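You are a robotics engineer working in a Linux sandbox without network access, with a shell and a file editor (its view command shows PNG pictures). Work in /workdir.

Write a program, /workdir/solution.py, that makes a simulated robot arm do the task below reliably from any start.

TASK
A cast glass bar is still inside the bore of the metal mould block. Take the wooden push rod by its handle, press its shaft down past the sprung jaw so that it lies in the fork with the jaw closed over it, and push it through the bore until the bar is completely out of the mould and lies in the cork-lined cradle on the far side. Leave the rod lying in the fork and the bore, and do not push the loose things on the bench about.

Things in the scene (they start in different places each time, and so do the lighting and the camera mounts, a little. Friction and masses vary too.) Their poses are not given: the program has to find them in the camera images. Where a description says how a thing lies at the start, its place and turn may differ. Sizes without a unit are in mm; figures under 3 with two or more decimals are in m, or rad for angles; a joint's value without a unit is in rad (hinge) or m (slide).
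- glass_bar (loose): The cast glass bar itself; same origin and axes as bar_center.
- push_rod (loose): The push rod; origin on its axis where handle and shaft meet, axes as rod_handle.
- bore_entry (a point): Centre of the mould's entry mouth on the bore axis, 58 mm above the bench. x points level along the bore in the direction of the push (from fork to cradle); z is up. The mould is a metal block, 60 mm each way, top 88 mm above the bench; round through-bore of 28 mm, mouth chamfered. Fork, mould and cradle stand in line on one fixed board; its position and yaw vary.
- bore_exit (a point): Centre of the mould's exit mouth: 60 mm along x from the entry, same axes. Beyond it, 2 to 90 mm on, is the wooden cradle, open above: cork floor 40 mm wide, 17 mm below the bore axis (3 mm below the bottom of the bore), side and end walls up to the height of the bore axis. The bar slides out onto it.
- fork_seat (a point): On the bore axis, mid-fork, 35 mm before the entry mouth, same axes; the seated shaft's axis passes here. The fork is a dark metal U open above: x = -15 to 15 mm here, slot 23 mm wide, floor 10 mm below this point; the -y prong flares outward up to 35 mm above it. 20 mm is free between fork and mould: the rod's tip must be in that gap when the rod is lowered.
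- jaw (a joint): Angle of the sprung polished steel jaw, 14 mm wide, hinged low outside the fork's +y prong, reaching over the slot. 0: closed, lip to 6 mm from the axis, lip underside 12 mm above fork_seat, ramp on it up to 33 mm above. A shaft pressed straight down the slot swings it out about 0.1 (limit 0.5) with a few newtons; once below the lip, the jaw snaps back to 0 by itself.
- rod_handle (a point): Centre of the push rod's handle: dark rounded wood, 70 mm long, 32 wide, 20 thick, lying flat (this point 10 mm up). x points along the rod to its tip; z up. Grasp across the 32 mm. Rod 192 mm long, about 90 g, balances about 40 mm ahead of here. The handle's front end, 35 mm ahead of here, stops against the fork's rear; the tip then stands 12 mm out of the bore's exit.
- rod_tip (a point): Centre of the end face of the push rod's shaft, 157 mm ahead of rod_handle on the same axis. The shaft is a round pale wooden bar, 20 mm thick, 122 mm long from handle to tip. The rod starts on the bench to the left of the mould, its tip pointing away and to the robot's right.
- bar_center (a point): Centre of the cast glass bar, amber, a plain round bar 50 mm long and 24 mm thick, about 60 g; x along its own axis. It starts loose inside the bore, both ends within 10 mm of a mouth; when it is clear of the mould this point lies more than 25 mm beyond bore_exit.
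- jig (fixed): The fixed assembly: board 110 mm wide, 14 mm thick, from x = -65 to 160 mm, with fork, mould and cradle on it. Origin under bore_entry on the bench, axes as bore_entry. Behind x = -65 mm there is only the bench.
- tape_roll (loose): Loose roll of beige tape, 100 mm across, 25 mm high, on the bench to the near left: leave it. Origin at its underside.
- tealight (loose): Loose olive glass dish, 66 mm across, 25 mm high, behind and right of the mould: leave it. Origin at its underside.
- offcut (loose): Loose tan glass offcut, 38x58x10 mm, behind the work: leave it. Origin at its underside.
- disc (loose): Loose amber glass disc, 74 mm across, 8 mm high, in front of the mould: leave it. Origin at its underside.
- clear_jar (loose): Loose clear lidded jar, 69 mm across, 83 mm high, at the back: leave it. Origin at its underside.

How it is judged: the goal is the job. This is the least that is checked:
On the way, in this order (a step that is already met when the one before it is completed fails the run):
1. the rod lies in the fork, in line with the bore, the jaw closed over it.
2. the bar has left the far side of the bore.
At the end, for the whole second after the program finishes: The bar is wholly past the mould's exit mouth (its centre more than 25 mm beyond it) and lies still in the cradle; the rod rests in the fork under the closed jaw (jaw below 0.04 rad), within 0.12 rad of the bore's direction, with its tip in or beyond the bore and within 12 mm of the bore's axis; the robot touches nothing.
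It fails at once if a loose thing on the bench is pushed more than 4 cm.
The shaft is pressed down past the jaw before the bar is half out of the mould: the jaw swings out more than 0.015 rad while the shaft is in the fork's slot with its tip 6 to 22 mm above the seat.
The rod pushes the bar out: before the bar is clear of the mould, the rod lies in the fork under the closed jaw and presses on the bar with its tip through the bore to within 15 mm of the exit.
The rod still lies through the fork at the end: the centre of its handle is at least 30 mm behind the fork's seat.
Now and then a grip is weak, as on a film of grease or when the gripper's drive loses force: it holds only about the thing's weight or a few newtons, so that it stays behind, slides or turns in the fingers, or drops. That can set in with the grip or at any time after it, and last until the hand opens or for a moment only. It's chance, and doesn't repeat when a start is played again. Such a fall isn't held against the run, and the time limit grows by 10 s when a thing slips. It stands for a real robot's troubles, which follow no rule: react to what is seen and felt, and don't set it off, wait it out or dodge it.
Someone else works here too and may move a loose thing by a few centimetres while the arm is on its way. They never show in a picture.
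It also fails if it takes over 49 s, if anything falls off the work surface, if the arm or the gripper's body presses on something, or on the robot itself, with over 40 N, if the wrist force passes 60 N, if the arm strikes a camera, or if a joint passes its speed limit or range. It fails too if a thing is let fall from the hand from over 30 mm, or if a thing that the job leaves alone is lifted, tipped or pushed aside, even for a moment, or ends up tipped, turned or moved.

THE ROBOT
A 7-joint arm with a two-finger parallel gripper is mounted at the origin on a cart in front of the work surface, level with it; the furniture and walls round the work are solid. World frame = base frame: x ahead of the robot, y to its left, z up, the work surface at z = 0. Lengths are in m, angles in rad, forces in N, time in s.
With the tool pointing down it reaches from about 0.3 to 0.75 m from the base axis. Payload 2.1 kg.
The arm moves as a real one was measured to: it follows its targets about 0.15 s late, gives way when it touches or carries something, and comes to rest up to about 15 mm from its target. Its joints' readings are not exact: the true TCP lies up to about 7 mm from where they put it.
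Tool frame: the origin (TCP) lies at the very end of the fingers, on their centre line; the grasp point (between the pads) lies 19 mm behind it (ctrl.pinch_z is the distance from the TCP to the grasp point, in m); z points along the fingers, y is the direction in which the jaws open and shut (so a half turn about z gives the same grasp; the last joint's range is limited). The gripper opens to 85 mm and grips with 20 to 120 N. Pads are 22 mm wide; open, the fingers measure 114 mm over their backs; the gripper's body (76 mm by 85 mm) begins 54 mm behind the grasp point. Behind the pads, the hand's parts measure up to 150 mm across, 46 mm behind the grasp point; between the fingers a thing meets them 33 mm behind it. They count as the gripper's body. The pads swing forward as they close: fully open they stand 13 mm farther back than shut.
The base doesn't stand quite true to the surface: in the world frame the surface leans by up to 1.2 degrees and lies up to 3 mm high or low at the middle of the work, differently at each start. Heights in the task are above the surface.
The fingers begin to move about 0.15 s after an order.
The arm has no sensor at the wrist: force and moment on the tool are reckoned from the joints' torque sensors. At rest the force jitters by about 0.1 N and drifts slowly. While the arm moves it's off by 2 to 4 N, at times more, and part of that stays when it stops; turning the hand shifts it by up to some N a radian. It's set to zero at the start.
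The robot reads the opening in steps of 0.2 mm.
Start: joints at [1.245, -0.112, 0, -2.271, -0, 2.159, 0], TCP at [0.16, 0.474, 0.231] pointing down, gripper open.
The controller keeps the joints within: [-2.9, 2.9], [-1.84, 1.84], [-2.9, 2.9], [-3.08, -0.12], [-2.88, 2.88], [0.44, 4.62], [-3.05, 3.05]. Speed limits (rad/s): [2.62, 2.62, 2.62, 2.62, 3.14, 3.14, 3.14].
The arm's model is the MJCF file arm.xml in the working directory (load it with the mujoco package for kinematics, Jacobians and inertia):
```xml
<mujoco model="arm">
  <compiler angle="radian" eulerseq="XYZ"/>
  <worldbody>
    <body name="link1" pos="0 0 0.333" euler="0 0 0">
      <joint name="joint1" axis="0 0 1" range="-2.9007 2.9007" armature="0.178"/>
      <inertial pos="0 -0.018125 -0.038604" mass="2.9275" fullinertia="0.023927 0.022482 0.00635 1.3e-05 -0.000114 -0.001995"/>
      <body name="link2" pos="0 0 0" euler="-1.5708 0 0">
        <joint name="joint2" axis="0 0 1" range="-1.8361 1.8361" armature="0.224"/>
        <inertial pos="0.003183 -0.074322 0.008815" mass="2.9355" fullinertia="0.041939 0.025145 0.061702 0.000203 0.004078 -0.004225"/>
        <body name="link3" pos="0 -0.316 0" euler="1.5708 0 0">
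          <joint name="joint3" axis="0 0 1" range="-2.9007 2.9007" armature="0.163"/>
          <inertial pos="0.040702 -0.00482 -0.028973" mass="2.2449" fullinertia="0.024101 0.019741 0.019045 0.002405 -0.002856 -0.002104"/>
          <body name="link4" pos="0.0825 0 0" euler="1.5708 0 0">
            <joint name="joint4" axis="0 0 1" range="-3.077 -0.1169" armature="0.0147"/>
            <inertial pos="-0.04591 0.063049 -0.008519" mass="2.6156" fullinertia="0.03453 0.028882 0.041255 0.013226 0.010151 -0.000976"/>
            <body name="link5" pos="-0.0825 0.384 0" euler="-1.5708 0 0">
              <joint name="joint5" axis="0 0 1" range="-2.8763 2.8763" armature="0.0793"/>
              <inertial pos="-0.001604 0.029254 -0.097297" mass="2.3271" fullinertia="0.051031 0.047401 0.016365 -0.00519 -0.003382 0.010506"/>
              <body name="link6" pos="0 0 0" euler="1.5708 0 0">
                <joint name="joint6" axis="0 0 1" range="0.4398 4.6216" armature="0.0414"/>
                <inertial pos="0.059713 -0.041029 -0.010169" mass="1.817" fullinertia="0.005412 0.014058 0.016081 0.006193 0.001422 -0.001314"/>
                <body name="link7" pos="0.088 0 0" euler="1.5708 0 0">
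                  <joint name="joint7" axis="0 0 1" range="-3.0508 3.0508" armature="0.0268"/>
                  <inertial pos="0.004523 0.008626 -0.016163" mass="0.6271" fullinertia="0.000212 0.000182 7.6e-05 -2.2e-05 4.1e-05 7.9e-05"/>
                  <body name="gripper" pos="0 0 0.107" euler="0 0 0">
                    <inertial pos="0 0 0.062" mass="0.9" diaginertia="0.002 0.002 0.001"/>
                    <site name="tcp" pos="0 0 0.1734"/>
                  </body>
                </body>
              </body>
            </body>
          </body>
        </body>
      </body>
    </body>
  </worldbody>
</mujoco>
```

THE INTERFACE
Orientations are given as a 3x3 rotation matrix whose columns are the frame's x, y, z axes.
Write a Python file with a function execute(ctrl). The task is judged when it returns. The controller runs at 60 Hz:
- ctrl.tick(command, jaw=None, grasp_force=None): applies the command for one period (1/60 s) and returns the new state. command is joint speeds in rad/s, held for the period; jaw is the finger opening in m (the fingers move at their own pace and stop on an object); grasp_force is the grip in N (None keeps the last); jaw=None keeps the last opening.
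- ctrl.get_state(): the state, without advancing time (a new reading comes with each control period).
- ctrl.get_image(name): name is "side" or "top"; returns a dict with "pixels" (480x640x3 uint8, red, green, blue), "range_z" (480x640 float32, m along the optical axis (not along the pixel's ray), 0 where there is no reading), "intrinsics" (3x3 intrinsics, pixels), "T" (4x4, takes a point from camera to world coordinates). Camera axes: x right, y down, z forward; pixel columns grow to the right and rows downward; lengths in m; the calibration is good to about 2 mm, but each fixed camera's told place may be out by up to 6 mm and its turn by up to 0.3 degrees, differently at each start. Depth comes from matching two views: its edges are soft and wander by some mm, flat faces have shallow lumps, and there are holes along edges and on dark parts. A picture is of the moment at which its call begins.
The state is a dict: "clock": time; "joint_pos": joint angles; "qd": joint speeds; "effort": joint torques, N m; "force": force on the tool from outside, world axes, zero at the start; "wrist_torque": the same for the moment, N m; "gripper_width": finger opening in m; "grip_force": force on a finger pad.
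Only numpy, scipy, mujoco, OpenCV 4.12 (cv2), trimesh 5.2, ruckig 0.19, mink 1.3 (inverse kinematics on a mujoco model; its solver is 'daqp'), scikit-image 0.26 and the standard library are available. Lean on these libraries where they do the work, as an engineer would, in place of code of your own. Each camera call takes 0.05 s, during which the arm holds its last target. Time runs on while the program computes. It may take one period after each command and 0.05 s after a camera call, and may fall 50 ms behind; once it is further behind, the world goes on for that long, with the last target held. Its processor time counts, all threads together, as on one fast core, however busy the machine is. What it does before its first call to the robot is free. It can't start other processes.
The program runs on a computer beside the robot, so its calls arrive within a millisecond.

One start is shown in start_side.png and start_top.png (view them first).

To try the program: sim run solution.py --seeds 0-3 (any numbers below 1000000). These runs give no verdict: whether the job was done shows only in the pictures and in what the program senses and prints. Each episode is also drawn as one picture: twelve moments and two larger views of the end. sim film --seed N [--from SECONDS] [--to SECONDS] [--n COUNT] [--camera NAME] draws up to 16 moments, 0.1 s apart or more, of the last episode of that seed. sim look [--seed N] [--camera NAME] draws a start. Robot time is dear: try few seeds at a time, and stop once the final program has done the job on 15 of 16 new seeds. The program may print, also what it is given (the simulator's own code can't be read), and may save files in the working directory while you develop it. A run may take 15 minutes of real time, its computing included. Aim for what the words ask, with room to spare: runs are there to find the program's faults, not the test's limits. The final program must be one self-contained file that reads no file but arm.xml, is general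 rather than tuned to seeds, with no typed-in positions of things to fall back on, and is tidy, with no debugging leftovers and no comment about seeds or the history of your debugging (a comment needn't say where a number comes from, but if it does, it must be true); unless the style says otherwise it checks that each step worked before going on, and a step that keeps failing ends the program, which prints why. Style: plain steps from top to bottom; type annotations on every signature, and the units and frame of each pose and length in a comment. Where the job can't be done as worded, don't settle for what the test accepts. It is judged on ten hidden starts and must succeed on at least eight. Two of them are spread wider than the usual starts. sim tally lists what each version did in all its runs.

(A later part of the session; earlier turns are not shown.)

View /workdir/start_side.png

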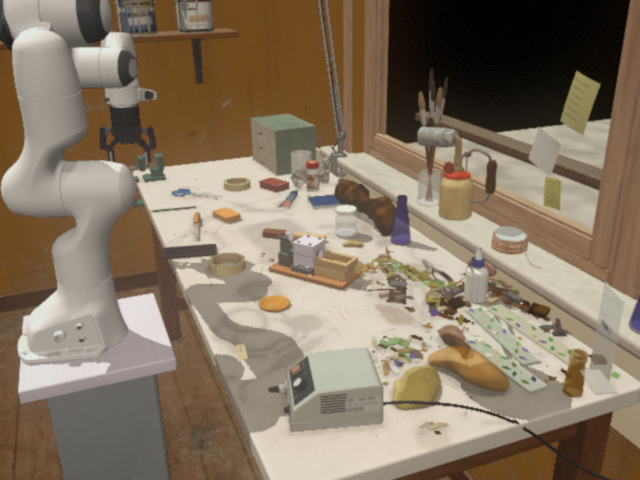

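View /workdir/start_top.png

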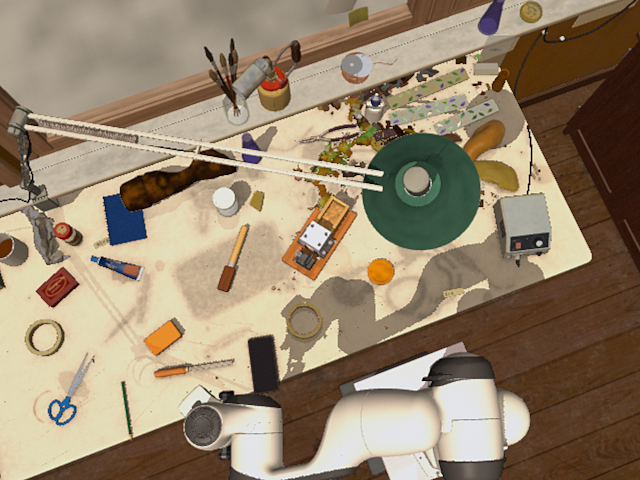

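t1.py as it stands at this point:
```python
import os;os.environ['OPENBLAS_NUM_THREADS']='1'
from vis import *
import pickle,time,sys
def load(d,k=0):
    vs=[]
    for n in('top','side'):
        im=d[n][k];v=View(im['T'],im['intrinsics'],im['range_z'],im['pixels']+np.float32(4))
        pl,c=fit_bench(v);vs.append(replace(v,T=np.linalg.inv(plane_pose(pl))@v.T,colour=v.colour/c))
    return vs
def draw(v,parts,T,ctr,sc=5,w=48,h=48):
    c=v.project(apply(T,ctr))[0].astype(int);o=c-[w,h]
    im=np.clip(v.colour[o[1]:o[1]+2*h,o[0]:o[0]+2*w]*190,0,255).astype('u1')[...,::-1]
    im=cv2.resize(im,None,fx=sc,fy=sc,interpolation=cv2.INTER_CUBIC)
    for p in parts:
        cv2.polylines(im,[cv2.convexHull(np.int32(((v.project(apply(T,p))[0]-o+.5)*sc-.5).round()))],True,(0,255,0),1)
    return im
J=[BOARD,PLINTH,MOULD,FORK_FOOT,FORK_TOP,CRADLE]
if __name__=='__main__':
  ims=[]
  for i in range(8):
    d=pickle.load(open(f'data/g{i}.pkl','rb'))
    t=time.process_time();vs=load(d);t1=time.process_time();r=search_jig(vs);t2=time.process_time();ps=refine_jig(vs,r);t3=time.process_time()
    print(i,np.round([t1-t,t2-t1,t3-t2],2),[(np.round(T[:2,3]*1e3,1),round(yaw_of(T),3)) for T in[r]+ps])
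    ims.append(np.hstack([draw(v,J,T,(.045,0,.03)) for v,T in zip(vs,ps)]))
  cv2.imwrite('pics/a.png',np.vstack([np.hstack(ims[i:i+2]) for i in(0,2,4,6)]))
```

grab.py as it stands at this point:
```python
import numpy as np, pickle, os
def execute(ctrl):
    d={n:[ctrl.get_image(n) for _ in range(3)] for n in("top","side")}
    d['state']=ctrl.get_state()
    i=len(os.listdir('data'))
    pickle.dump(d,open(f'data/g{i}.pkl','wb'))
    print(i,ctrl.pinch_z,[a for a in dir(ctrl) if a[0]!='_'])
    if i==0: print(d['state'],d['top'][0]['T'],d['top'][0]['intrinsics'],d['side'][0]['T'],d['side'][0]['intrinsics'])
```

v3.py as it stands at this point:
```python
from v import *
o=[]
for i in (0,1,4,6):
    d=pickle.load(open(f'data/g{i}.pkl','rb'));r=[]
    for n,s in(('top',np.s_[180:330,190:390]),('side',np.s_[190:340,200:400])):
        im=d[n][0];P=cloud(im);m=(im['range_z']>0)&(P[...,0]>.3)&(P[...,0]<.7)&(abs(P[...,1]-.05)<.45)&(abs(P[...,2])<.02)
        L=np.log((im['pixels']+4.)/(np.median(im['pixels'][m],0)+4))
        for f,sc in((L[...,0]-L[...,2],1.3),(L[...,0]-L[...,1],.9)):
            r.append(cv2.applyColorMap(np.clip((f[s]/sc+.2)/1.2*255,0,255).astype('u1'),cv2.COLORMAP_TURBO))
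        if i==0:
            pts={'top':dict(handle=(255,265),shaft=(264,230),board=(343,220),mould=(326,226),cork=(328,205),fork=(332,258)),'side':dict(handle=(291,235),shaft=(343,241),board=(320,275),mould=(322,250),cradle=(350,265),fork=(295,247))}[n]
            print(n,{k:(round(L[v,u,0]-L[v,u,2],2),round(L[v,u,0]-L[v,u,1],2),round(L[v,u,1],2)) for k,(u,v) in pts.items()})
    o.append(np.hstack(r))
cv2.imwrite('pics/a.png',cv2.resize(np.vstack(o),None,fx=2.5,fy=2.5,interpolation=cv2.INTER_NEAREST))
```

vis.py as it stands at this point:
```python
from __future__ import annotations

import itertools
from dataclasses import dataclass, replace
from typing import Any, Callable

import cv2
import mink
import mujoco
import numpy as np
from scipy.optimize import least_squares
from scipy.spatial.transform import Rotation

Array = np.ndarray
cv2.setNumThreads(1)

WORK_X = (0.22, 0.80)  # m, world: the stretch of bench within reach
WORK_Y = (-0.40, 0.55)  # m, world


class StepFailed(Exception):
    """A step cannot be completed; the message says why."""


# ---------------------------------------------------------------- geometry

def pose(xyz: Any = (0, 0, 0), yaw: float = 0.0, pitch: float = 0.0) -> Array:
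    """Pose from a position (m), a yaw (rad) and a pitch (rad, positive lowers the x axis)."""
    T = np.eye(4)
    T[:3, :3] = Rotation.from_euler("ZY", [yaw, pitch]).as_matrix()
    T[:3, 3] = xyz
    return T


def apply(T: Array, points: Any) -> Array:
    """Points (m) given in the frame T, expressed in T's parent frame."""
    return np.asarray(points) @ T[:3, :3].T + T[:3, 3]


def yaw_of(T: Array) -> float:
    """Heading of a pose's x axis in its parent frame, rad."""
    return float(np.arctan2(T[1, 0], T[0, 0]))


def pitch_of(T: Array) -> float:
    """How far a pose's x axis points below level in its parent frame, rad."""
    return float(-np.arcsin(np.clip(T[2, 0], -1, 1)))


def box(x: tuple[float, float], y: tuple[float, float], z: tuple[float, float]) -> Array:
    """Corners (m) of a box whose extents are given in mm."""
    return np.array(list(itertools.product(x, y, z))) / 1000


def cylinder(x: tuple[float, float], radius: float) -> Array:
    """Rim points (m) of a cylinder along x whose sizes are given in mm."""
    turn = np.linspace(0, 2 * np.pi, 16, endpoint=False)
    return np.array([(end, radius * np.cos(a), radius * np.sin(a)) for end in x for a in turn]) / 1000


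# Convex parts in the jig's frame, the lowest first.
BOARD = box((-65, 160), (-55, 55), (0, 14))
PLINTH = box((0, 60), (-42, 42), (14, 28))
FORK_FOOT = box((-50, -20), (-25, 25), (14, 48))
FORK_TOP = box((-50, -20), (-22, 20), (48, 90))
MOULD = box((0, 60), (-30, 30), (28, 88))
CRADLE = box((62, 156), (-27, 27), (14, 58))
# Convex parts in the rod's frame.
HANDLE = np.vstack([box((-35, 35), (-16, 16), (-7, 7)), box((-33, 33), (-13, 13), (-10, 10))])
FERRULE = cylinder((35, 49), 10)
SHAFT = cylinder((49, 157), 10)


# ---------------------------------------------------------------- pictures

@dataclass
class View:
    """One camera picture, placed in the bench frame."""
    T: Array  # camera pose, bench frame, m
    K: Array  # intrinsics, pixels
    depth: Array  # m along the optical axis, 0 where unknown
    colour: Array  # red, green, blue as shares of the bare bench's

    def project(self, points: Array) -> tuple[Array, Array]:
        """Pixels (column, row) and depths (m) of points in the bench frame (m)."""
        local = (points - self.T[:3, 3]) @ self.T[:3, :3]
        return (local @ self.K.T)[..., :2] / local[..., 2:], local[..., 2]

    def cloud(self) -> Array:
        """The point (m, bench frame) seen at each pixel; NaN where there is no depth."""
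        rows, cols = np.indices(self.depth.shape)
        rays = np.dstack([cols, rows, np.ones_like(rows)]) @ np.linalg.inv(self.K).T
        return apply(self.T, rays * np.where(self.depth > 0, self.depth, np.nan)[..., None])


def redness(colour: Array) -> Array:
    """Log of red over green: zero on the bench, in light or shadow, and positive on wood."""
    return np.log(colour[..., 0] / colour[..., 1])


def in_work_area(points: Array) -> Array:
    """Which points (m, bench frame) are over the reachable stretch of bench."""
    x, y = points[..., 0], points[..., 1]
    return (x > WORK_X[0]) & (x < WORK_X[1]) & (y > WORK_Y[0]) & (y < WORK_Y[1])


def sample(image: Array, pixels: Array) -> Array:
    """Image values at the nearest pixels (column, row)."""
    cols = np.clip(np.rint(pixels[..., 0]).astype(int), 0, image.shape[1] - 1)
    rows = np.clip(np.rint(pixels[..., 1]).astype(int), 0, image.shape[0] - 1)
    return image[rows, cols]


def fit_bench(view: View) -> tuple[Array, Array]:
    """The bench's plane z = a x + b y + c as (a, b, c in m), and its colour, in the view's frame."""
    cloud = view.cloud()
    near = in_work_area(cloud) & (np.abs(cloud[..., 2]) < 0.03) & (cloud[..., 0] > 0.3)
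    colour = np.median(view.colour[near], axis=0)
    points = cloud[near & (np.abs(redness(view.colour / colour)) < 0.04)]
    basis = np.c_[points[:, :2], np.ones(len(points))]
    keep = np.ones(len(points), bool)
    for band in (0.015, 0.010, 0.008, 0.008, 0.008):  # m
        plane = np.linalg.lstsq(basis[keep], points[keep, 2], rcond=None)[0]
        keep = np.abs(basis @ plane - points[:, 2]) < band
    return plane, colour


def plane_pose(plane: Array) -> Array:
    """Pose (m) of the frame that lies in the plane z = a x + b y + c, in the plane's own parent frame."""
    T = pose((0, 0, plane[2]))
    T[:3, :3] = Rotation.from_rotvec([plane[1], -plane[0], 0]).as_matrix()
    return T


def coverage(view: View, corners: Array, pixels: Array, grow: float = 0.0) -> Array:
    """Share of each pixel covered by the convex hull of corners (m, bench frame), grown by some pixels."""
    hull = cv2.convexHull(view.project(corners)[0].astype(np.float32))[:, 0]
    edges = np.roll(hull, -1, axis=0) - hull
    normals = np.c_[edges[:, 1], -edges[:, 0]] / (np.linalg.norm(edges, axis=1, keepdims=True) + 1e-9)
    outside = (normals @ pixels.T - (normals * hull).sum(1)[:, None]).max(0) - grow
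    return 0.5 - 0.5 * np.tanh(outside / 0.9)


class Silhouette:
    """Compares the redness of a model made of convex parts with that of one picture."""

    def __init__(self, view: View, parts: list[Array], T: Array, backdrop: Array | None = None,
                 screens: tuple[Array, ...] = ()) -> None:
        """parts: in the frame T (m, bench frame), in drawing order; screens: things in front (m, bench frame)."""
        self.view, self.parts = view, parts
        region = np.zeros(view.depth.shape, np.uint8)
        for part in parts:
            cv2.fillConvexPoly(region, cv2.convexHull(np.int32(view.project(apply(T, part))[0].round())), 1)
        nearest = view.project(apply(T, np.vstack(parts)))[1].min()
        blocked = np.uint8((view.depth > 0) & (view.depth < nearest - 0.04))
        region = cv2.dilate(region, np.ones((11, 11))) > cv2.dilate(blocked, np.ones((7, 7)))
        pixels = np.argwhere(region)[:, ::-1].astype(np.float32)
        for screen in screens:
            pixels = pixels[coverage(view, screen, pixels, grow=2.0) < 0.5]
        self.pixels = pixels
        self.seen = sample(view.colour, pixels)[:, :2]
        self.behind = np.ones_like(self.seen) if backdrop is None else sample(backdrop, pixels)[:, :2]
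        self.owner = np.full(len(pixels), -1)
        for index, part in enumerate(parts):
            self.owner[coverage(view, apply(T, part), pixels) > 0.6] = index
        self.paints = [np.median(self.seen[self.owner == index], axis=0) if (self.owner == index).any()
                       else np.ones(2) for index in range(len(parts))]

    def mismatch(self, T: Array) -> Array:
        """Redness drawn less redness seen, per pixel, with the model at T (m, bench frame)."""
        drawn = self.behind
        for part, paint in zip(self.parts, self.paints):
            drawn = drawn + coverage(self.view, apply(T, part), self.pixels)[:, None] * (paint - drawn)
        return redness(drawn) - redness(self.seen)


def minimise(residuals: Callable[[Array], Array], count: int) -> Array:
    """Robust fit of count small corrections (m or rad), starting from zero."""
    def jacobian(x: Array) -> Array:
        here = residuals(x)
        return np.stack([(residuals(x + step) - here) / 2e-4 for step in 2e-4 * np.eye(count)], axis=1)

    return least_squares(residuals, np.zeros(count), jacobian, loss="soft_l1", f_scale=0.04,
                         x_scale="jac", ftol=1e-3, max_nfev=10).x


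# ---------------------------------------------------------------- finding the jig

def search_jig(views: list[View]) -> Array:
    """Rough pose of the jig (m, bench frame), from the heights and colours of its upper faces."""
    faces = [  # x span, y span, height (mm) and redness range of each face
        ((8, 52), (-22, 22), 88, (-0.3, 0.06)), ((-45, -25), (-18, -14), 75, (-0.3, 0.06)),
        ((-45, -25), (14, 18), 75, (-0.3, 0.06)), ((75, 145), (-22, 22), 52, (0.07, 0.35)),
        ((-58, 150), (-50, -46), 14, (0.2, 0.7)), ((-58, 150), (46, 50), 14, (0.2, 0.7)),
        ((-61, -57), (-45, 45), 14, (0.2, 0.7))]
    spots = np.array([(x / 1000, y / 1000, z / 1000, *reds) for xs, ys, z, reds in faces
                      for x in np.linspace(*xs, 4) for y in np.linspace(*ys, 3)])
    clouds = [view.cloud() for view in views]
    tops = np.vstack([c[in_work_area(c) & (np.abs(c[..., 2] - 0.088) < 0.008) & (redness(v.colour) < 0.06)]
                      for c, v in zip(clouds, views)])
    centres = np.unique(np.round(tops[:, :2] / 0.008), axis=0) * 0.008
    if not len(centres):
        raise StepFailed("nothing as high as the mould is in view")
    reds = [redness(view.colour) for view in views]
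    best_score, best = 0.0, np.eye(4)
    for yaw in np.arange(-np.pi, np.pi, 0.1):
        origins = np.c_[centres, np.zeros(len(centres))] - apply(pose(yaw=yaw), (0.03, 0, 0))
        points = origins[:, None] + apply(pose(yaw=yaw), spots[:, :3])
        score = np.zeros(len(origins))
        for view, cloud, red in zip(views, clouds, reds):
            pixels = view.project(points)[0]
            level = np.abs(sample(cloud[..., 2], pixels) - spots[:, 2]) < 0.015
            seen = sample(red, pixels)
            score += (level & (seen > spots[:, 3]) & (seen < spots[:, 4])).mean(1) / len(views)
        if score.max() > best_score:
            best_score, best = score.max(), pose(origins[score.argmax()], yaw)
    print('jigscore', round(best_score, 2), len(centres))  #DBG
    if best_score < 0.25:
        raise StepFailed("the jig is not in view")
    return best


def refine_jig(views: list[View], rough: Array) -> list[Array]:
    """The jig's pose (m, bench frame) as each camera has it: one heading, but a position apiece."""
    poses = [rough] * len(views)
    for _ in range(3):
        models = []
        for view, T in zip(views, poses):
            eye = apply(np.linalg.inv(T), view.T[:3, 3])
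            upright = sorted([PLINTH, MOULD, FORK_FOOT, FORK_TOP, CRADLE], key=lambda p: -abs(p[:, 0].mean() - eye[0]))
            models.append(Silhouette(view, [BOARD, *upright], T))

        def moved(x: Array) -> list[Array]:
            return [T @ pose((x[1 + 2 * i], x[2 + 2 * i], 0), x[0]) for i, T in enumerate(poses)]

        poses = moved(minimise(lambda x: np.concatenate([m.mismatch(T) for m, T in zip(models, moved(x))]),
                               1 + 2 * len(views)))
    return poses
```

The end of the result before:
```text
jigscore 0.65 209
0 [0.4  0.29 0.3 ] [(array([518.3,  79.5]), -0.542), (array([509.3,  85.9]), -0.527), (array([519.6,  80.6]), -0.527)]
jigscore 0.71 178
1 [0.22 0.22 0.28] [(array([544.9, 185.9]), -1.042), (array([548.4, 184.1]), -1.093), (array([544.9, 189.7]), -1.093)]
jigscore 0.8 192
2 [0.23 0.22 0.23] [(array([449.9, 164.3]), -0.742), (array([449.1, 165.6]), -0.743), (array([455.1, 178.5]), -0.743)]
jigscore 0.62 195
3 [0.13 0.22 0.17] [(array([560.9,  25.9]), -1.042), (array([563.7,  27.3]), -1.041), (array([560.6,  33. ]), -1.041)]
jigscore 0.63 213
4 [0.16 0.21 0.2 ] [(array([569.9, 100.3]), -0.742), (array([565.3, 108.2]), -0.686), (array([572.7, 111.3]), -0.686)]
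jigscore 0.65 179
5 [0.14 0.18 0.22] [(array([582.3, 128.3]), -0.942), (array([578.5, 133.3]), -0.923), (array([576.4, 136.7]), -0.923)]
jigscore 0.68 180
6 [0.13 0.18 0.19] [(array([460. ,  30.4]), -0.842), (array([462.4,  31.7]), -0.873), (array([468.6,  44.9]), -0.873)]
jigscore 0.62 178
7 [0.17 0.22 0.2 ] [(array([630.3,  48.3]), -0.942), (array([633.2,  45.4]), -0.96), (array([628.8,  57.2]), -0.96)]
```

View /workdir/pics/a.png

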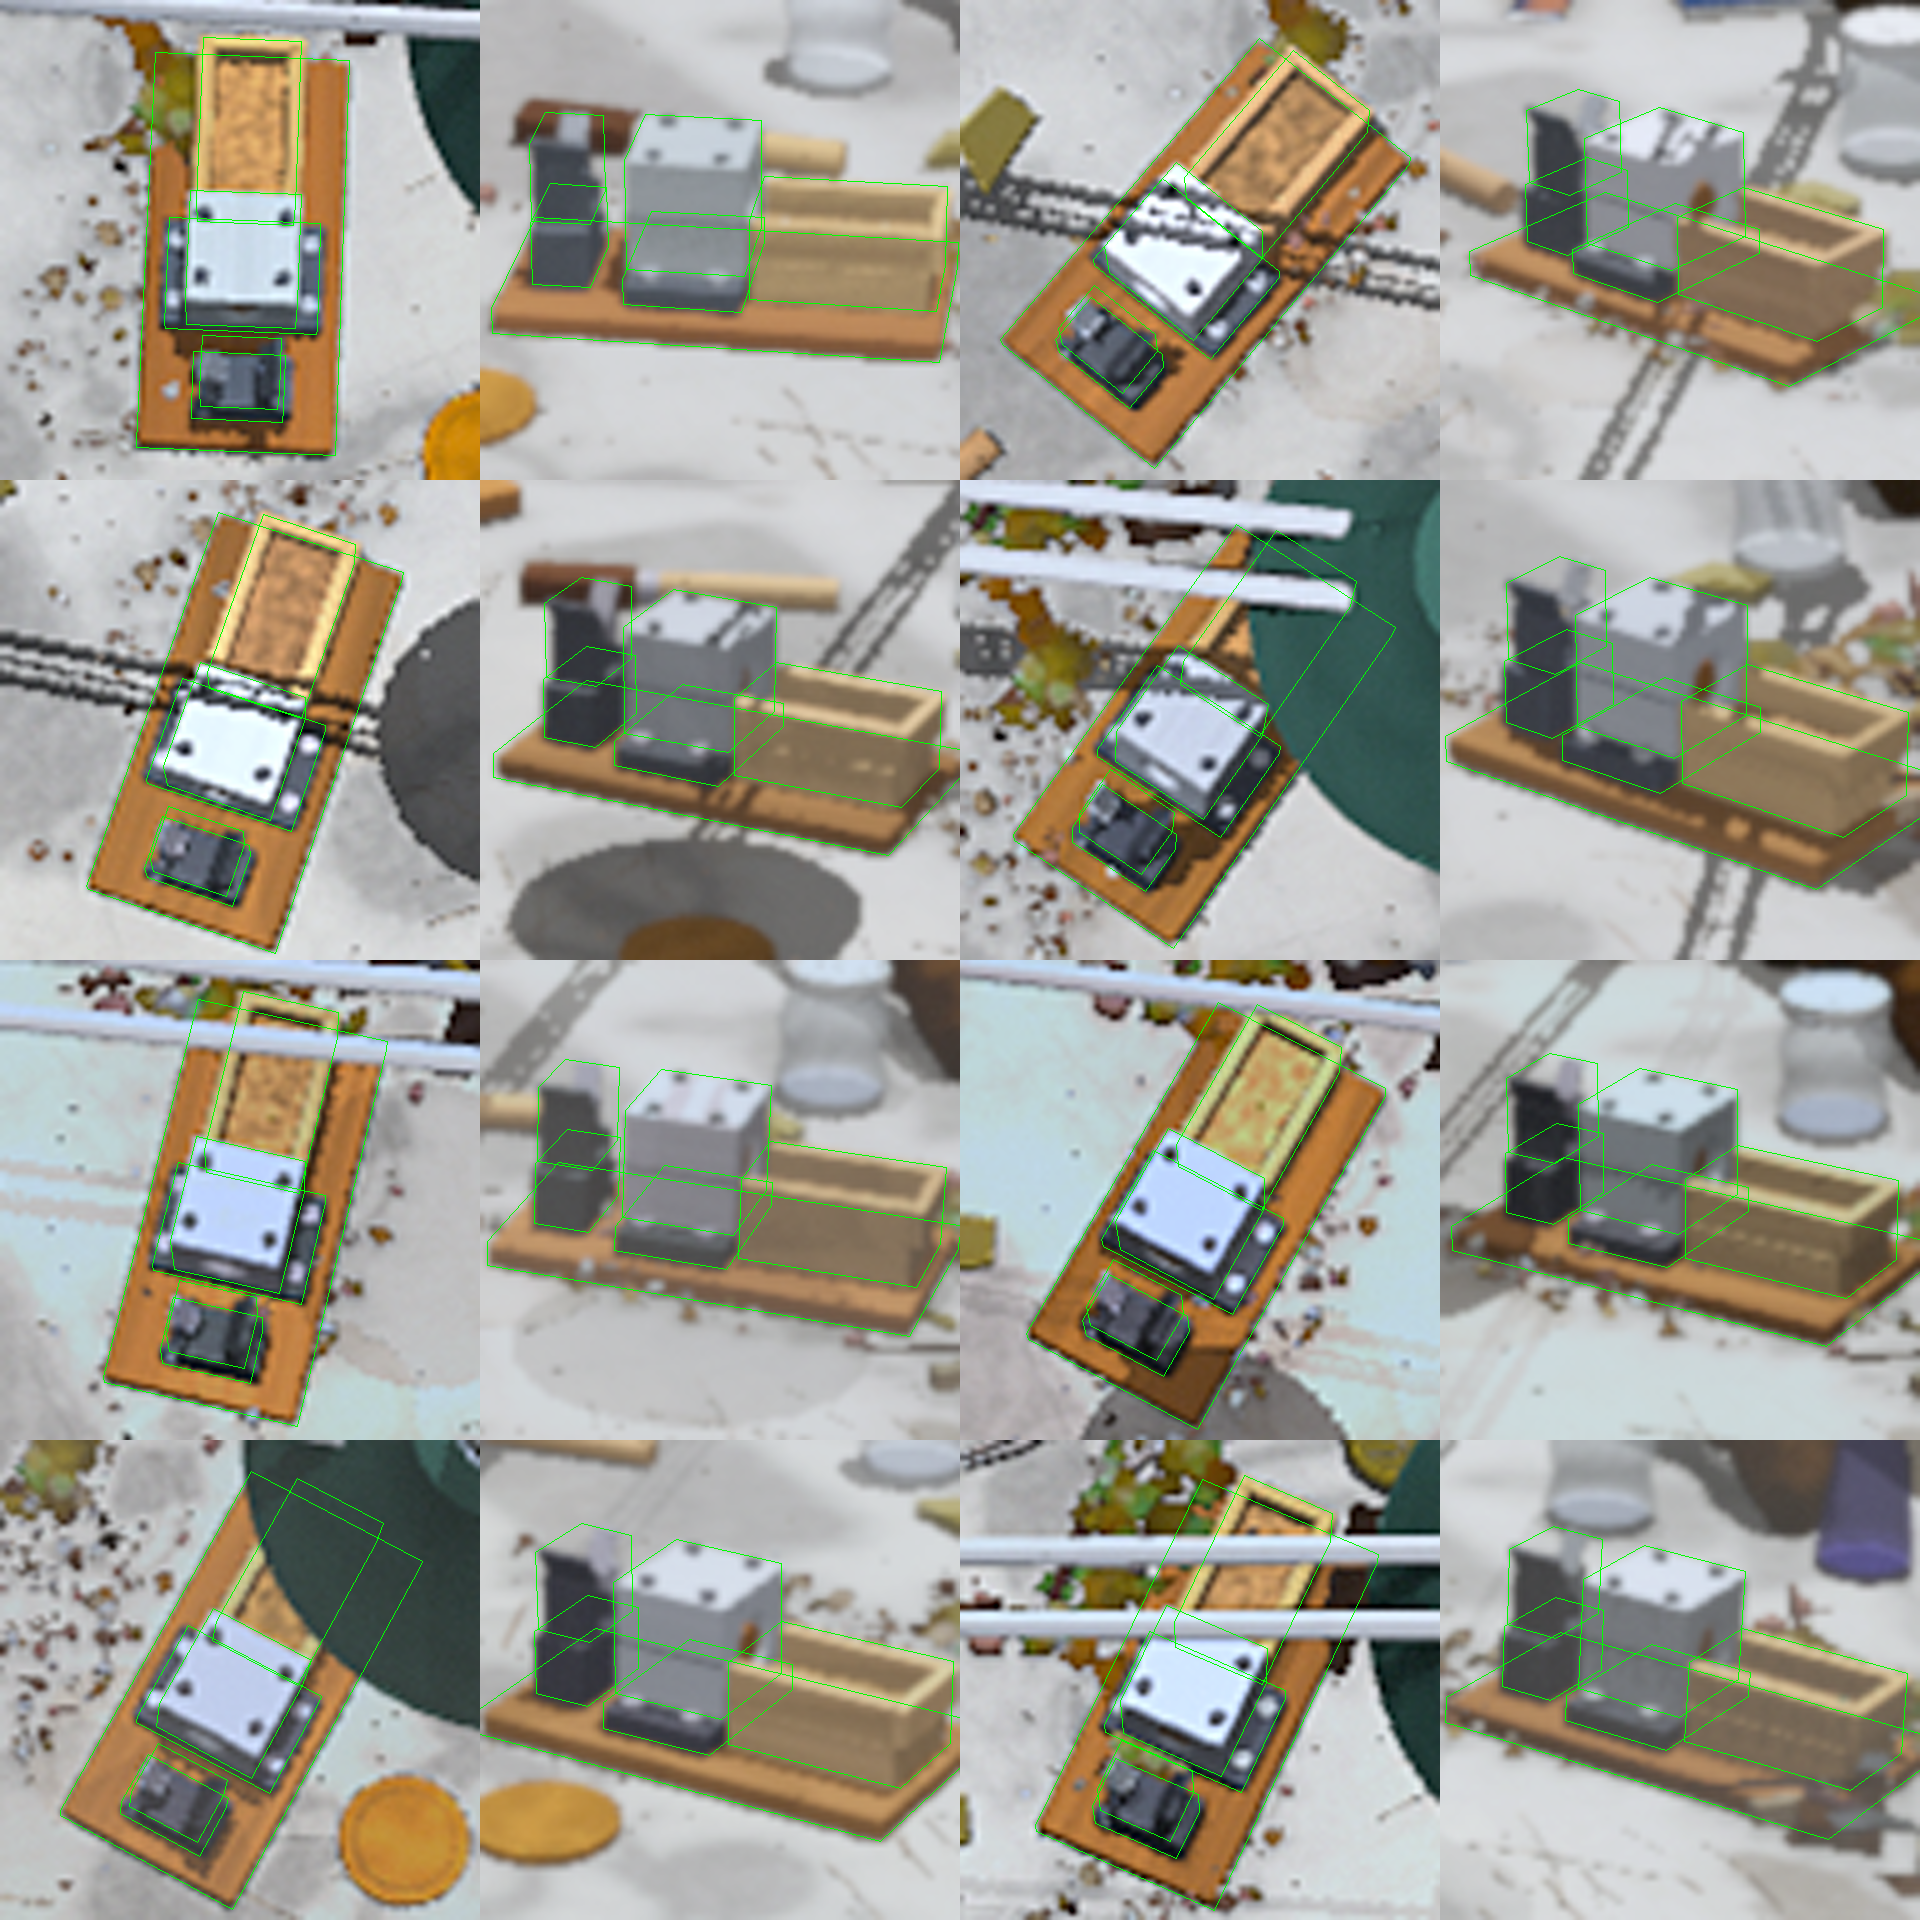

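```bash
cd /workdir; cat >> vis.py <<'E'


# ---------------------------------------------------------------- finding the rod

def handle_like(colour: Array) -> Array:
    """Which colours are those of the dark handle."""
    return (redness(colour) > 0.17) & (colour[..., 1] < 0.48)


def shaft_like(colour: Array) -> Array:
    """Which colours are those of the pale shaft."""
    red = redness(colour)
    return (red > 0.04) & (red < 0.27) & (colour[..., 0] > 1.2 * colour[..., 2])


def rod_scores(views: list[View], poses: Array) -> Array:
    """How much each view (rows) looks like the rod at each pose (columns; m, bench frame); at most 1."""
    along = np.r_[np.linspace(-0.028, 0.028, 5), np.linspace(0.056, 0.150, 9), 0.042, 0.167]
    axis = poses[:, None, :3, 3] + along[:, None] * poses[:, None, :3, 0]
    scores = []
    for view in views:
        across = np.cross(poses[:, :3, 0], poses[:, :3, 3] - view.T[:3, 3])
        across = (0.021 * across / np.linalg.norm(across, axis=1, keepdims=True))[:, None]
        centre = sample(view.colour, view.project(axis)[0])
        pale = shaft_like(centre)
        flanks = [shaft_like(sample(view.colour, view.project(axis[:, 5:14] + side * across)[0])) for side in (1, -1)]
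        shaft = (pale[:, 5:14] * (1 - 0.5 * flanks[0] - 0.5 * flanks[1])).mean(1)
        scores.append(0.35 * handle_like(centre[:, :5]).mean(1) + 0.65 * shaft - 0.05 * pale[:, 14:].sum(1))
    return np.array(scores)


def refine_rod(views: list[View], backdrops: list[Array], rough: Array, slack: tuple[float, ...],
               screens: tuple[Array, ...]) -> Array:
    """The rod's pose (m, bench frame), fitted to the pictures from a rough one.

    slack: how far the shaft's x, y, z (m), yaw and pitch (rad) may be from the rough pose;
    screens: convex things that may hide the rod (m, bench frame).
    """
    def moved(x: Array) -> Array:
        return rough @ pose(x[:3], x[3], x[4])

    total = np.zeros(5)
    for _ in range(2):
        models = [Silhouette(view, [HANDLE, FERRULE, SHAFT], moved(total), backdrop, screens)
                  for view, backdrop in zip(views, backdrops)]
        total = total + minimise(lambda x: np.concatenate(
            [m.mismatch(moved(total + x)) for m in models] + [np.tile(0.03 * (total + x) / slack, 9)]), 5)
    return moved(total)


def lying_poses(view: View) -> Array:
    """Poses (m, bench frame) in which the rod could lie flat, its handle on a dark red spot of the view."""
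    rows, cols = np.nonzero(cv2.erode(np.uint8(handle_like(view.colour)), np.ones((4, 4))))
    rays = np.c_[cols, rows, np.ones(len(rows))] @ np.linalg.inv(view.K).T @ view.T[:3, :3].T
    points = view.T[:3, 3] + rays * (0.01 - view.T[2, 3]) / rays[:, 2:]
    centres = np.unique(np.round(points[in_work_area(points), :2] / 0.008), axis=0) * 0.008
    poses = np.tile([pose((0, 0, 0.01), yaw) for yaw in np.arange(-np.pi, np.pi, 0.07)], (len(centres), 1, 1, 1))
    poses[:, :, :2, 3] = centres[:, None]
    return poses.reshape(-1, 4, 4)
E
cat > t2.py <<'E'
from t1 import *
def align(vs):
    ps=refine_jig(vs,search_jig(vs));jig=ps[0].copy();jig[:3,3]=(ps[0][:3,3]+ps[1][:3,3])/2
    return [replace(v,T=jig@np.linalg.inv(p)@v.T) for v,p in zip(vs,ps)],jig
R=[HANDLE,FERRULE,SHAFT]
if __name__=='__main__':
  ims=[]
  for i in range(8):
    d=pickle.load(open(f'data/g{i}.pkl','rb'));vs,jig=align(load(d))
    t=time.process_time();c=lying_poses(vs[0]);s=rod_scores(vs,c);b=s.sum(0).argmax();t1=time.process_time()
    T=refine_rod(vs,[None,None],c[b],(.02,.02,.02,.2,.2),());t2=time.process_time()
    far=np.linalg.norm(c[:,:3,3]-T[:3,3],axis=1)>.06
    print(i,len(c),s[:,b].round(2),s.sum(0)[far].max().round(2),np.round([t1-t,t2-t1],2),np.round(T[:3,3]*1e3,1),round(yaw_of(T),3),round(pitch_of(T),3),rod_scores(vs,T[None]).T.round(2))
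    ims.append(np.hstack([draw(v,R,T,(.06,0,0)) for v in vs]))
  cv2.imwrite('pics/a.png',np.vstack([np.hstack(ims[i:i+2]) for i in(0,2,4,6)]))
E
python t2.py | grep -v jigs
```

View /workdir/pics/a.png

```text
0 10980 [0.64 0.89] 1.41 [0.13 0.11] [ 770.4 -195.    16.5] 1.451 0.013 [[0.64 0.78]]
1 10620 [1. 1.] 1.5 [0.12 0.17] [468.3 445.    8.9] -1.261 0.004 [[1.   0.88]]
2 15030 [1.   0.93] 1.48 [0.17 0.14] [481.8 413.2   7.8] -0.385 0.005 [[1.   0.93]]
3 8460 [1. 1.] 1.59 [0.09 0.14] [491.1 456.6   8.5] -1.154 0.002 [[1.   0.88]]
4 12870 [0.93 0.72] 1.27 [0.17 0.14] [457.  326.9  10.3] -0.439 0.017 [[0.78 0.72]]
5 8010 [0.93 1.  ] 1.44 [0.08 0.11] [414.5 488.3   8.4] -0.876 0.022 [[0.35 0.88]]
6 3960 [1. 1.] 1.18 [0.05 0.16] [463.3 467.8   9.5] -0.716 0.009 [[0.71 1.  ]]
7 7020 [1. 1.] 1.2 [0.09 0.15] [510.5 474.4   9.7] -0.763 0.01 [[1.   0.93]]
```

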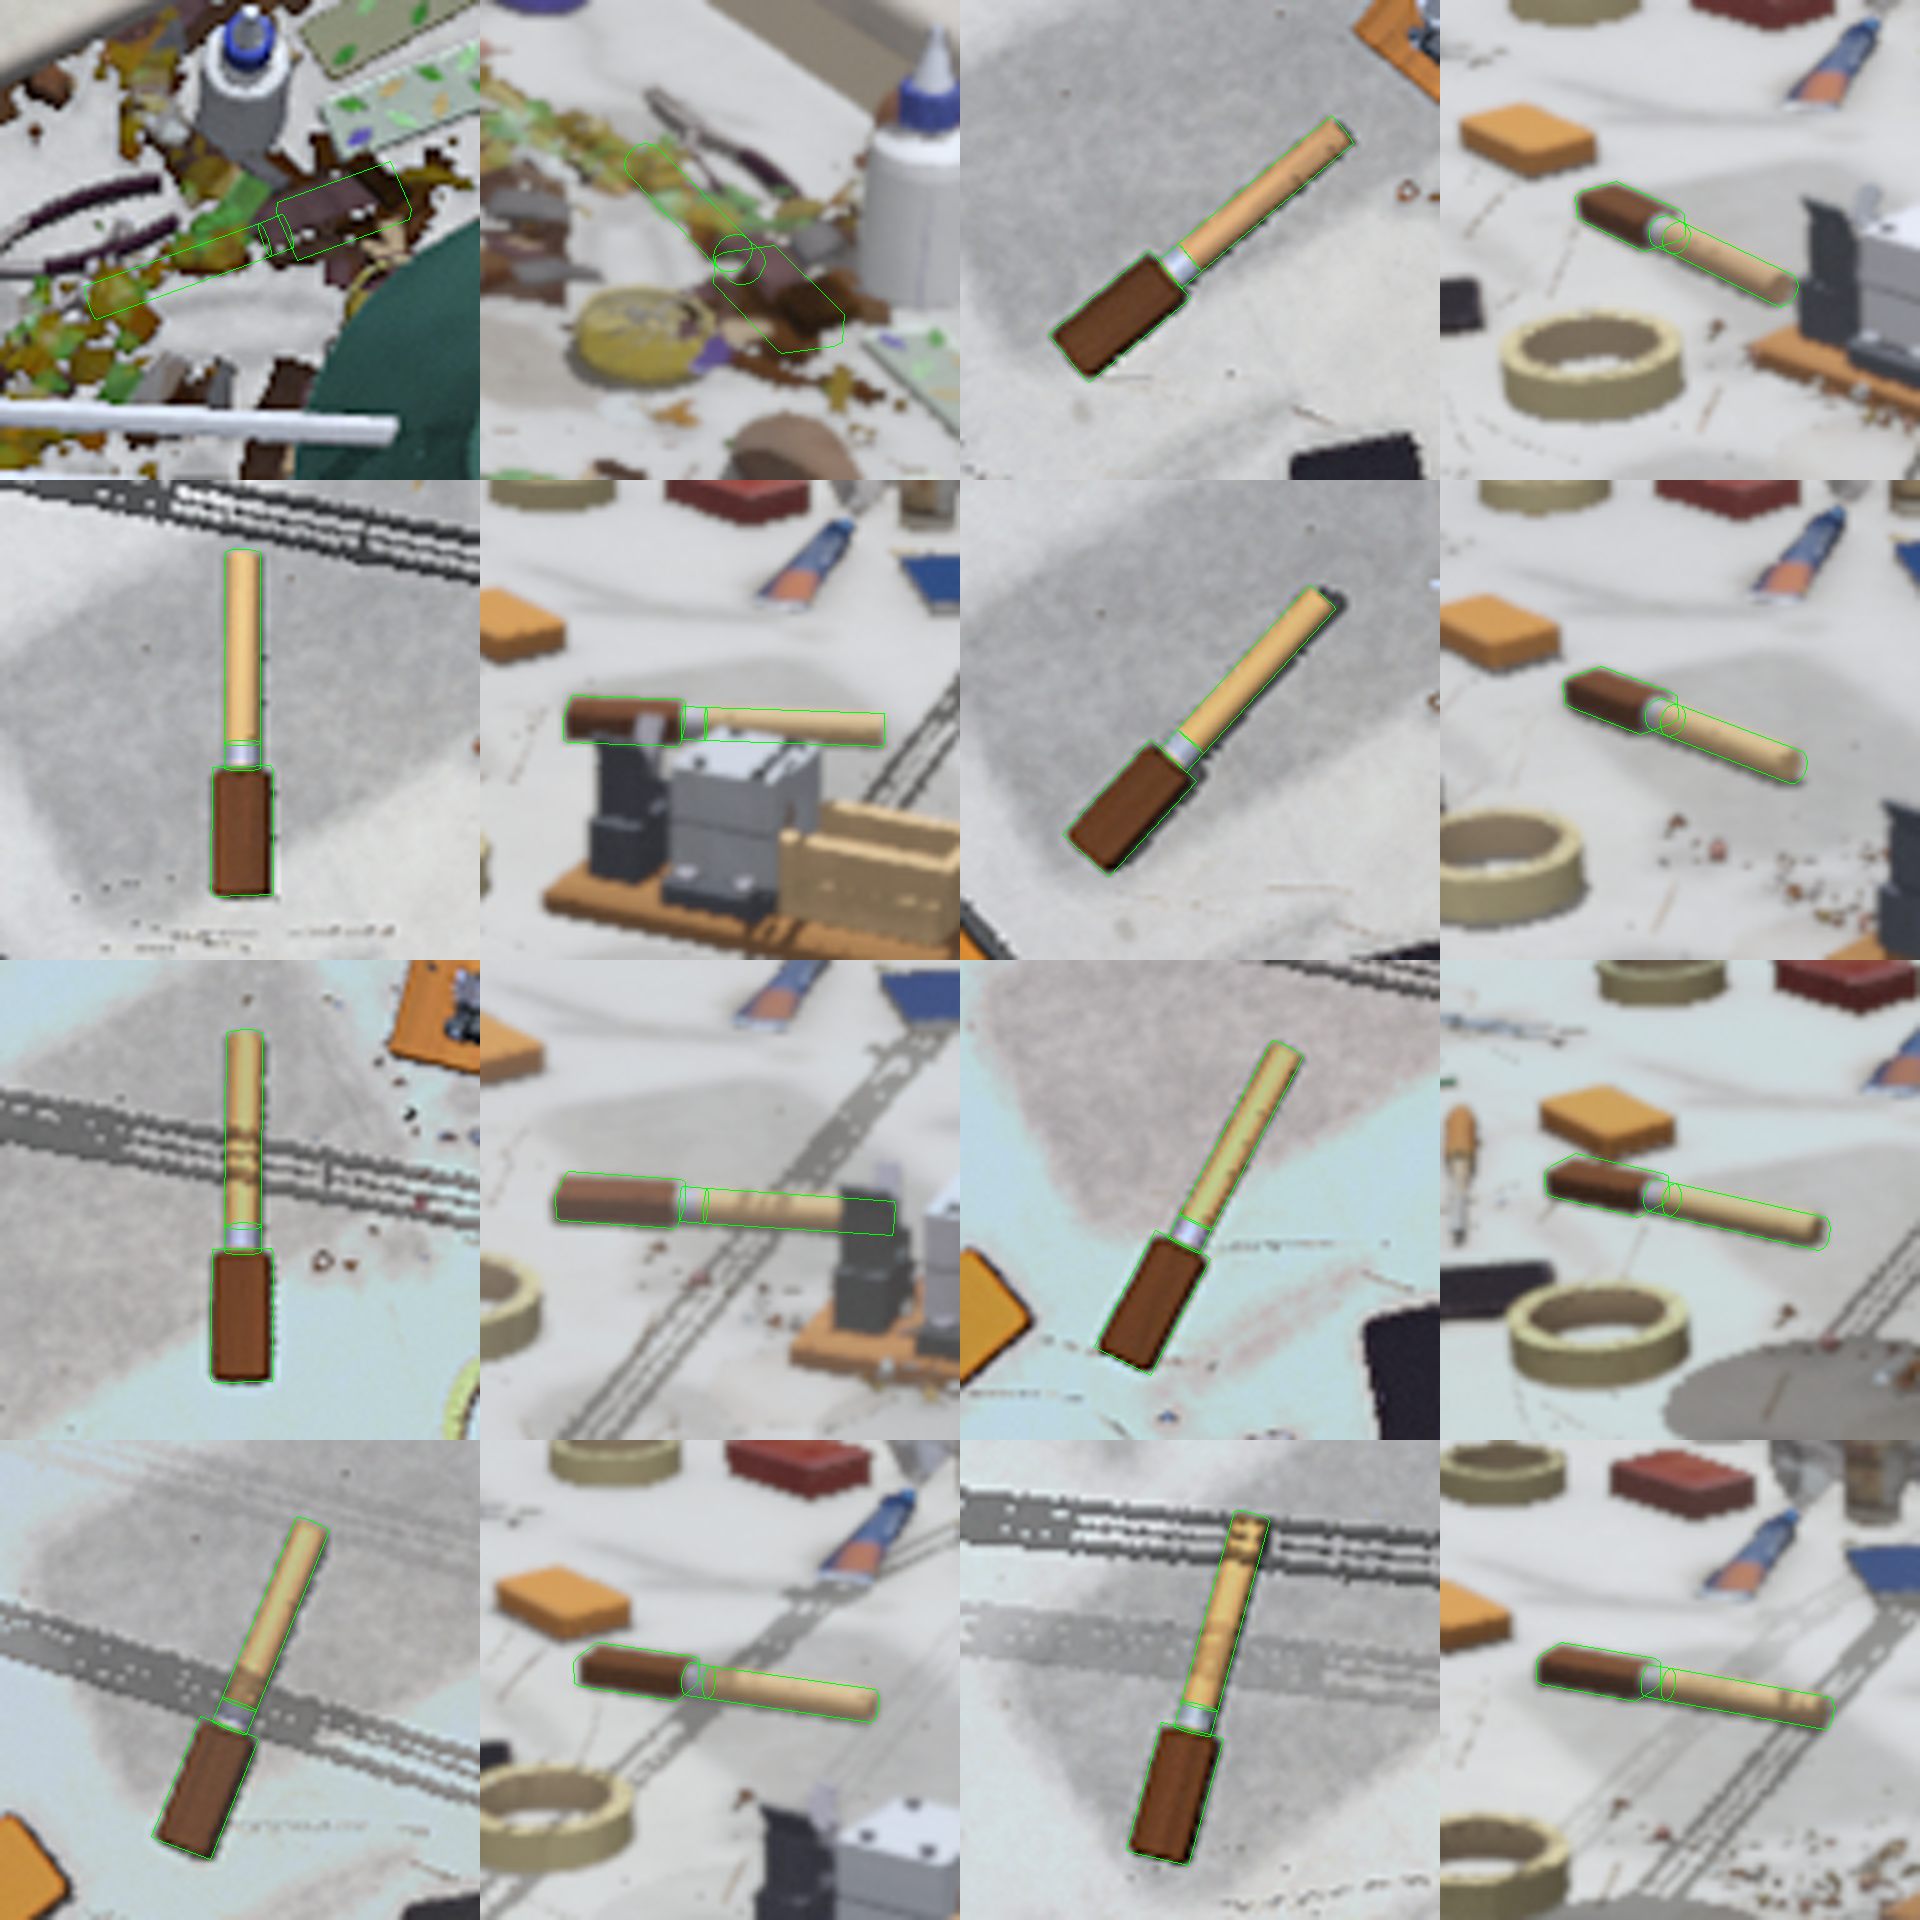

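```bash
cd /workdir; python - <<'E'
s=open('vis.py').read()
s=s.replace("WORK_Y = (-0.40, 0.55)","WORK_Y = (-0.30, 0.68)")
s=s.replace('''def in_work_area''','''def warmth(colour: Array) -> Array:
    """Log of red over blue: like redness, but stronger on pale wood."""
    return np.log(colour[..., 0] / colour[..., 2])


def in_work_area''')
s=s.replace("sample(view.colour, pixels)[:, :2]","sample(view.colour, pixels)").replace("sample(backdrop, pixels)[:, :2]","sample(backdrop, pixels)").replace("else np.ones(2)","else np.ones(3)")
s=s.replace("return redness(drawn) - redness(self.seen)","return warmth(drawn) - warmth(self.seen)").replace("f_scale=0.04","f_scale=0.1").replace("0.03 * (total","0.08 * (total")
s=s.replace("Compares the redness","Compares the warmth").replace("Redness drawn less redness seen","Warmth drawn less warmth seen")
a=s.index("def shaft_like");b=s.index("def refine_rod")
s=s[:a]+'''def shaft_like(colour: Array) -> Array:
    """Which colours are those of the pale shaft."""
    red, warm = redness(colour), warmth(colour)
    return (red > -0.02) & (red < 0.28) & (warm > 0.2) & (warm < 0.95)


def rod_scores(views: list[View], poses: Array) -> Array:
    """How much each view (rows) looks like the rod at each pose (columns; m, bench frame).

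    A perfect match scores 1, bare bench 0, and a place that the view cannot see 0.4.
    """
    along = np.r_[np.linspace(-0.028, 0.028, 5), 0.042, np.linspace(0.056, 0.150, 9), 0.168]  # m, rod frame
    weights = np.r_[np.full(5, 0.06), 0.1, np.full(9, 0.06), 0.06]
    axis = poses[:, None, :3, 3] + along[:, None] * poses[:, None, :3, 0]
    scores = []
    for view in views:
        across = np.cross(poses[:, :3, 0], poses[:, :3, 3] - view.T[:3, 3])
        across = (0.021 * across / np.linalg.norm(across, axis=1, keepdims=True))[:, None]
        pixels, depths = view.project(axis)
        colour, seen_depth = sample(view.colour, pixels), sample(view.depth, pixels)
        warm = warmth(colour)
        flanks = [warmth(sample(view.colour, view.project(axis[:, 6:15] + side * across)[0])) for side in (1, -1)]
        shaft = shaft_like(colour[:, 6:15]) * np.mean([np.abs(flank - warm[:, 6:15]) > 0.17 for flank in flanks], 0)
        handle = handle_like(colour[:, :5])
        match = np.c_[handle, (warm[:, 5] < 0.15) & handle[:, 4], shaft, (warm[:, 15] < 0.15) * shaft[:, 8]]
        hidden = (seen_depth > 0) & (seen_depth < depths - 0.05)
        scores.append(np.where(hidden, 0.4, match) @ weights)
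    return np.array(scores)


'''+s[b:]
open('vis.py','w').write(s)
E
python t2.py | grep -v jigs; python t1.py | grep -v jigs
cat > arm.py <<'E'


# ---------------------------------------------------------------- the arm

class Arm:
    """Moves the TCP along straight lines in the bench frame, trimming out the arm's sag and friction."""

    def __init__(self) -> None:
        model = mujoco.MjModel.from_xml_path("arm.xml")
        self.plan = mink.Configuration(model)
        self.real = mink.Configuration(model)
        self.task = mink.FrameTask("tcp", "site", position_cost=1.0, orientation_cost=0.5)
        self.posture = mink.PostureTask(model, cost=[0, 0, 0.02, 0, 0, 0, 0])
        self.posture.set_target(np.zeros(7))
        self.limits = [mink.ConfigurationLimit(model, min_distance_from_limits=0.08)]

    def attach(self, ctrl, bench):
        self.ctrl, self.bench = ctrl, bench
        self.state = ctrl.get_state()
        self.target = self.state["joint_pos"].copy()
        self.plan.update(self.target)
        self.trim = np.zeros(7)
        self.history = [self.target.copy()] * 9
        self.goal = self.tcp()
        self.jaw, self.grip = None, None
        self.log=[]; self.tag=''

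    def tcp(self):
        self.real.update(self.state["joint_pos"])
        return np.linalg.inv(self.bench) @ self.real.get_transform_frame_to_world("tcp", "site").as_matrix()

    def step(self, goal, gain=0.0):
        self.goal = goal
        self.task.set_target(mink.SE3.from_matrix(self.bench @ goal))
        self.plan.integrate_inplace(mink.solve_ik(self.plan, [self.task, self.posture], DT, "daqp", 1e-6, limits=self.limits), DT)
        self.history = self.history[1:] + [self.plan.q]
        self.trim += gain * DT * (self.history[0] - self.state["joint_pos"])
        speed = np.clip((self.plan.q + self.trim - self.target) / DT, -1.8, 1.8)
        self.target += speed * DT
        self.state = self.ctrl.tick(speed, self.jaw, self.grip)
        self.log.append(dict(self.state,goal=goal,tcp=self.tcp(),trim=self.trim.copy(),plan=self.plan.q,tag=self.tag))

    def move(self, goal, t, gain=0.0, stop=None, lin=False):
        start=self.goal
        rv=Rotation.from_matrix(goal[:3,:3]@start[:3,:3].T).as_rotvec()
        for u in np.linspace(0,1,int(t*60)+1)[1:]:
            s=u if lin else u**3*(10-15*u+6*u*u)
            T=np.eye(4);T[:3,:3]=Rotation.from_rotvec(rv*s).as_matrix()@start[:3,:3];T[:3,3]=start[:3,3]+s*(goal[:3,3]-start[:3,3])
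            self.step(T,gain)
            if stop and stop(): return True
    def hold(self,t,gain=0.0):
        for _ in range(int(t*60)): self.step(self.goal,gain)
DT=1/60
DOWN=np.diag([1.,-1,-1,1])
def execute(ctrl):
    import pickle
    arm=Arm();pics=[]
    def look():
        ims=[ctrl.get_image(n) for n in('top','side')]
        pics.append((arm.tag if hasattr(arm,'tag') else '',ims,arm.tcp() if hasattr(arm,'tag') else None))
        return [View(im['T'],im['intrinsics'],im['range_z'],im['pixels']+np.float32(4)) for im in ims]
    raw=look();fits=[fit_bench(v) for v in raw]
    vs=[replace(v,T=np.linalg.inv(plane_pose(pl))@v.T,colour=v.colour/c) for v,(pl,c) in zip(raw,fits)]
    ps=refine_jig(vs,search_jig(vs));jig=ps[0].copy();jig[:3,3]=(ps[0][:3,3]+ps[1][:3,3])/2
    vs=[replace(v,T=jig@np.linalg.inv(p)@v.T) for v,p in zip(vs,ps)]
    c=lying_poses(vs[0]);rod=refine_rod(vs,[None,None],c[rod_scores(vs,c).sum(0).argmax()],(.02,.02,.02,.2,.2),())
    rod=pose((*rod[:2,3],0),yaw_of(rod))
    arm.attach(ctrl,plane_pose((fits[0][0]+fits[1][0])/2));print(arm.state['clock'])
    g=lambda z:rod@pose((.01,0,z))@DOWN
    arm.tag='hover';arm.move(g(.05),2.);arm.hold(.6);arm.tag='trim';arm.hold(1,3);look()
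    arm.tag='down';arm.move(g(.005),.8,3);f0=arm.state['force'][2]
    arm.tag='touch';arm.move(g(-.04),1.8,0,lambda:arm.state['force'][2]-f0>7,True);z=arm.tcp()[2,3];print('touch',z);look()
    arm.tag='up';arm.move(g(z+.015),.5);arm.hold(.5,3)
    arm.tag='close';arm.jaw,arm.grip=0.,100;arm.hold(1.2);look()
    arm.tag='lift';arm.move(g(z+.12),1.2,3);arm.hold(.4,3);look()
    arm.tag='carry';arm.move(jig@pose((-.157,0,z+.12),.7)@DOWN,2.,3);arm.hold(.7,3);look()
    arm.tag='turn';arm.move(jig@pose((-.157,0,z+.12))@DOWN,1.,3);arm.hold(.7,3);look()
    pickle.dump(dict(log=arm.log,pics=pics,jig=jig,rod=rod,Ts=[v.T for v in vs],cols=[f[1] for f in fits]),open('p1.pkl','wb'))
E
cat vis.py arm.py > proto.py; sim run proto.py --seeds 0
```

```text
0 10620 [1.  0.6] 1.26 [0.38 0.09] [553.2 282.4   8.4] -0.678 0.0 [[1.  0.6]]
1 10440 [1. 1.] 1.38 [0.11 0.11] [468.6 445.3   8.4] -1.26 0.005 [[1.   0.84]]
2 13770 [1.   0.94] 1.36 [0.13 0.1 ] [481.9 413.2   7.9] -0.387 0.002 [[1.  0.9]]
3 8280 [1. 1.] 1.39 [0.07 0.1 ] [491.2 456.9   7.9] -1.154 -0.001 [[1.   0.84]]
4 13050 [1.  0.7] 1.12 [0.16 0.25] [457.3 327.2   9.2] -0.442 0.006 [[1.   0.74]]
5 8820 [0.94 1.  ] 1.36 [0.11 0.12] [414.2 488.2   8.7] -0.875 0.017 [[0.76 0.84]]
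6 3240 [1. 1.] 1.11 [0.03 0.1 ] [463.5 467.6   9.9] -0.718 0.003 [[1. 1.]]
7 7200 [1. 1.] 1.03 [0.07 0.09] [510.7 475.4   9.8] -0.763 0.009 [[1.   0.84]]
0 [0.17 0.23 0.31] [(array([508.9,  84.8]), -0.442), (array([509.1,  86.2]), -0.525), (array([519.8,  81.2]), -0.525)]
1 [0.16 0.22 0.32] [(array([544.9, 185.9]), -1.042), (array([548.5, 183.9]), -1.092), (array([545.6, 190. ]), -1.092)]
2 [0.13 0.29 0.33] [(array([449.9, 164.3]), -0.742), (array([449.1, 165.6]), -0.744), (array([455.3, 178.4]), -0.744)]
3 [0.15 0.37 0.35] [(array([560.9,  25.9]), -1.042), (array([563.8,  27.3]), -1.041), (array([560.6,  33.6]), -1.041)]
4 [0.13 0.25 0.28] [(array([569.9, 100.3]), -0.742), (array([565.7, 108. ]), -0.687), (array([573.2, 111.5]), -0.687)]
5 [0.11 0.19 0.31] [(array([582.3, 128.3]), -0.942), (array([578.6, 133.3]), -0.925), (array([576.7, 137. ]), -0.925)]
6 [0.13 0.23 0.33] [(array([462.3,  24.3]), -0.942), (array([462.4,  31.7]), -0.871), (array([468.6,  45.1]), -0.871)]
7 [0.11 0.21 0.32] [(array([630.3,  48.3]), -0.942), (array([633.4,  45.3]), -0.95), (array([629.7,  59.1]), -0.95)]
seed 0: ran (16.65 s, 1.42 s of it while the program computed)
  peaks (forces smoothed over 0.04 s; joint_speed as a share of its limit): {'wrist_N': 8.33, 'joint_speed': 0.58}
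  printed:
    jigscore 0.7 130
    1.4417
    touch -0.009217066010158096
seed 0 drawn, picture: /workdir/pics/film_9_0.png
1 run
```

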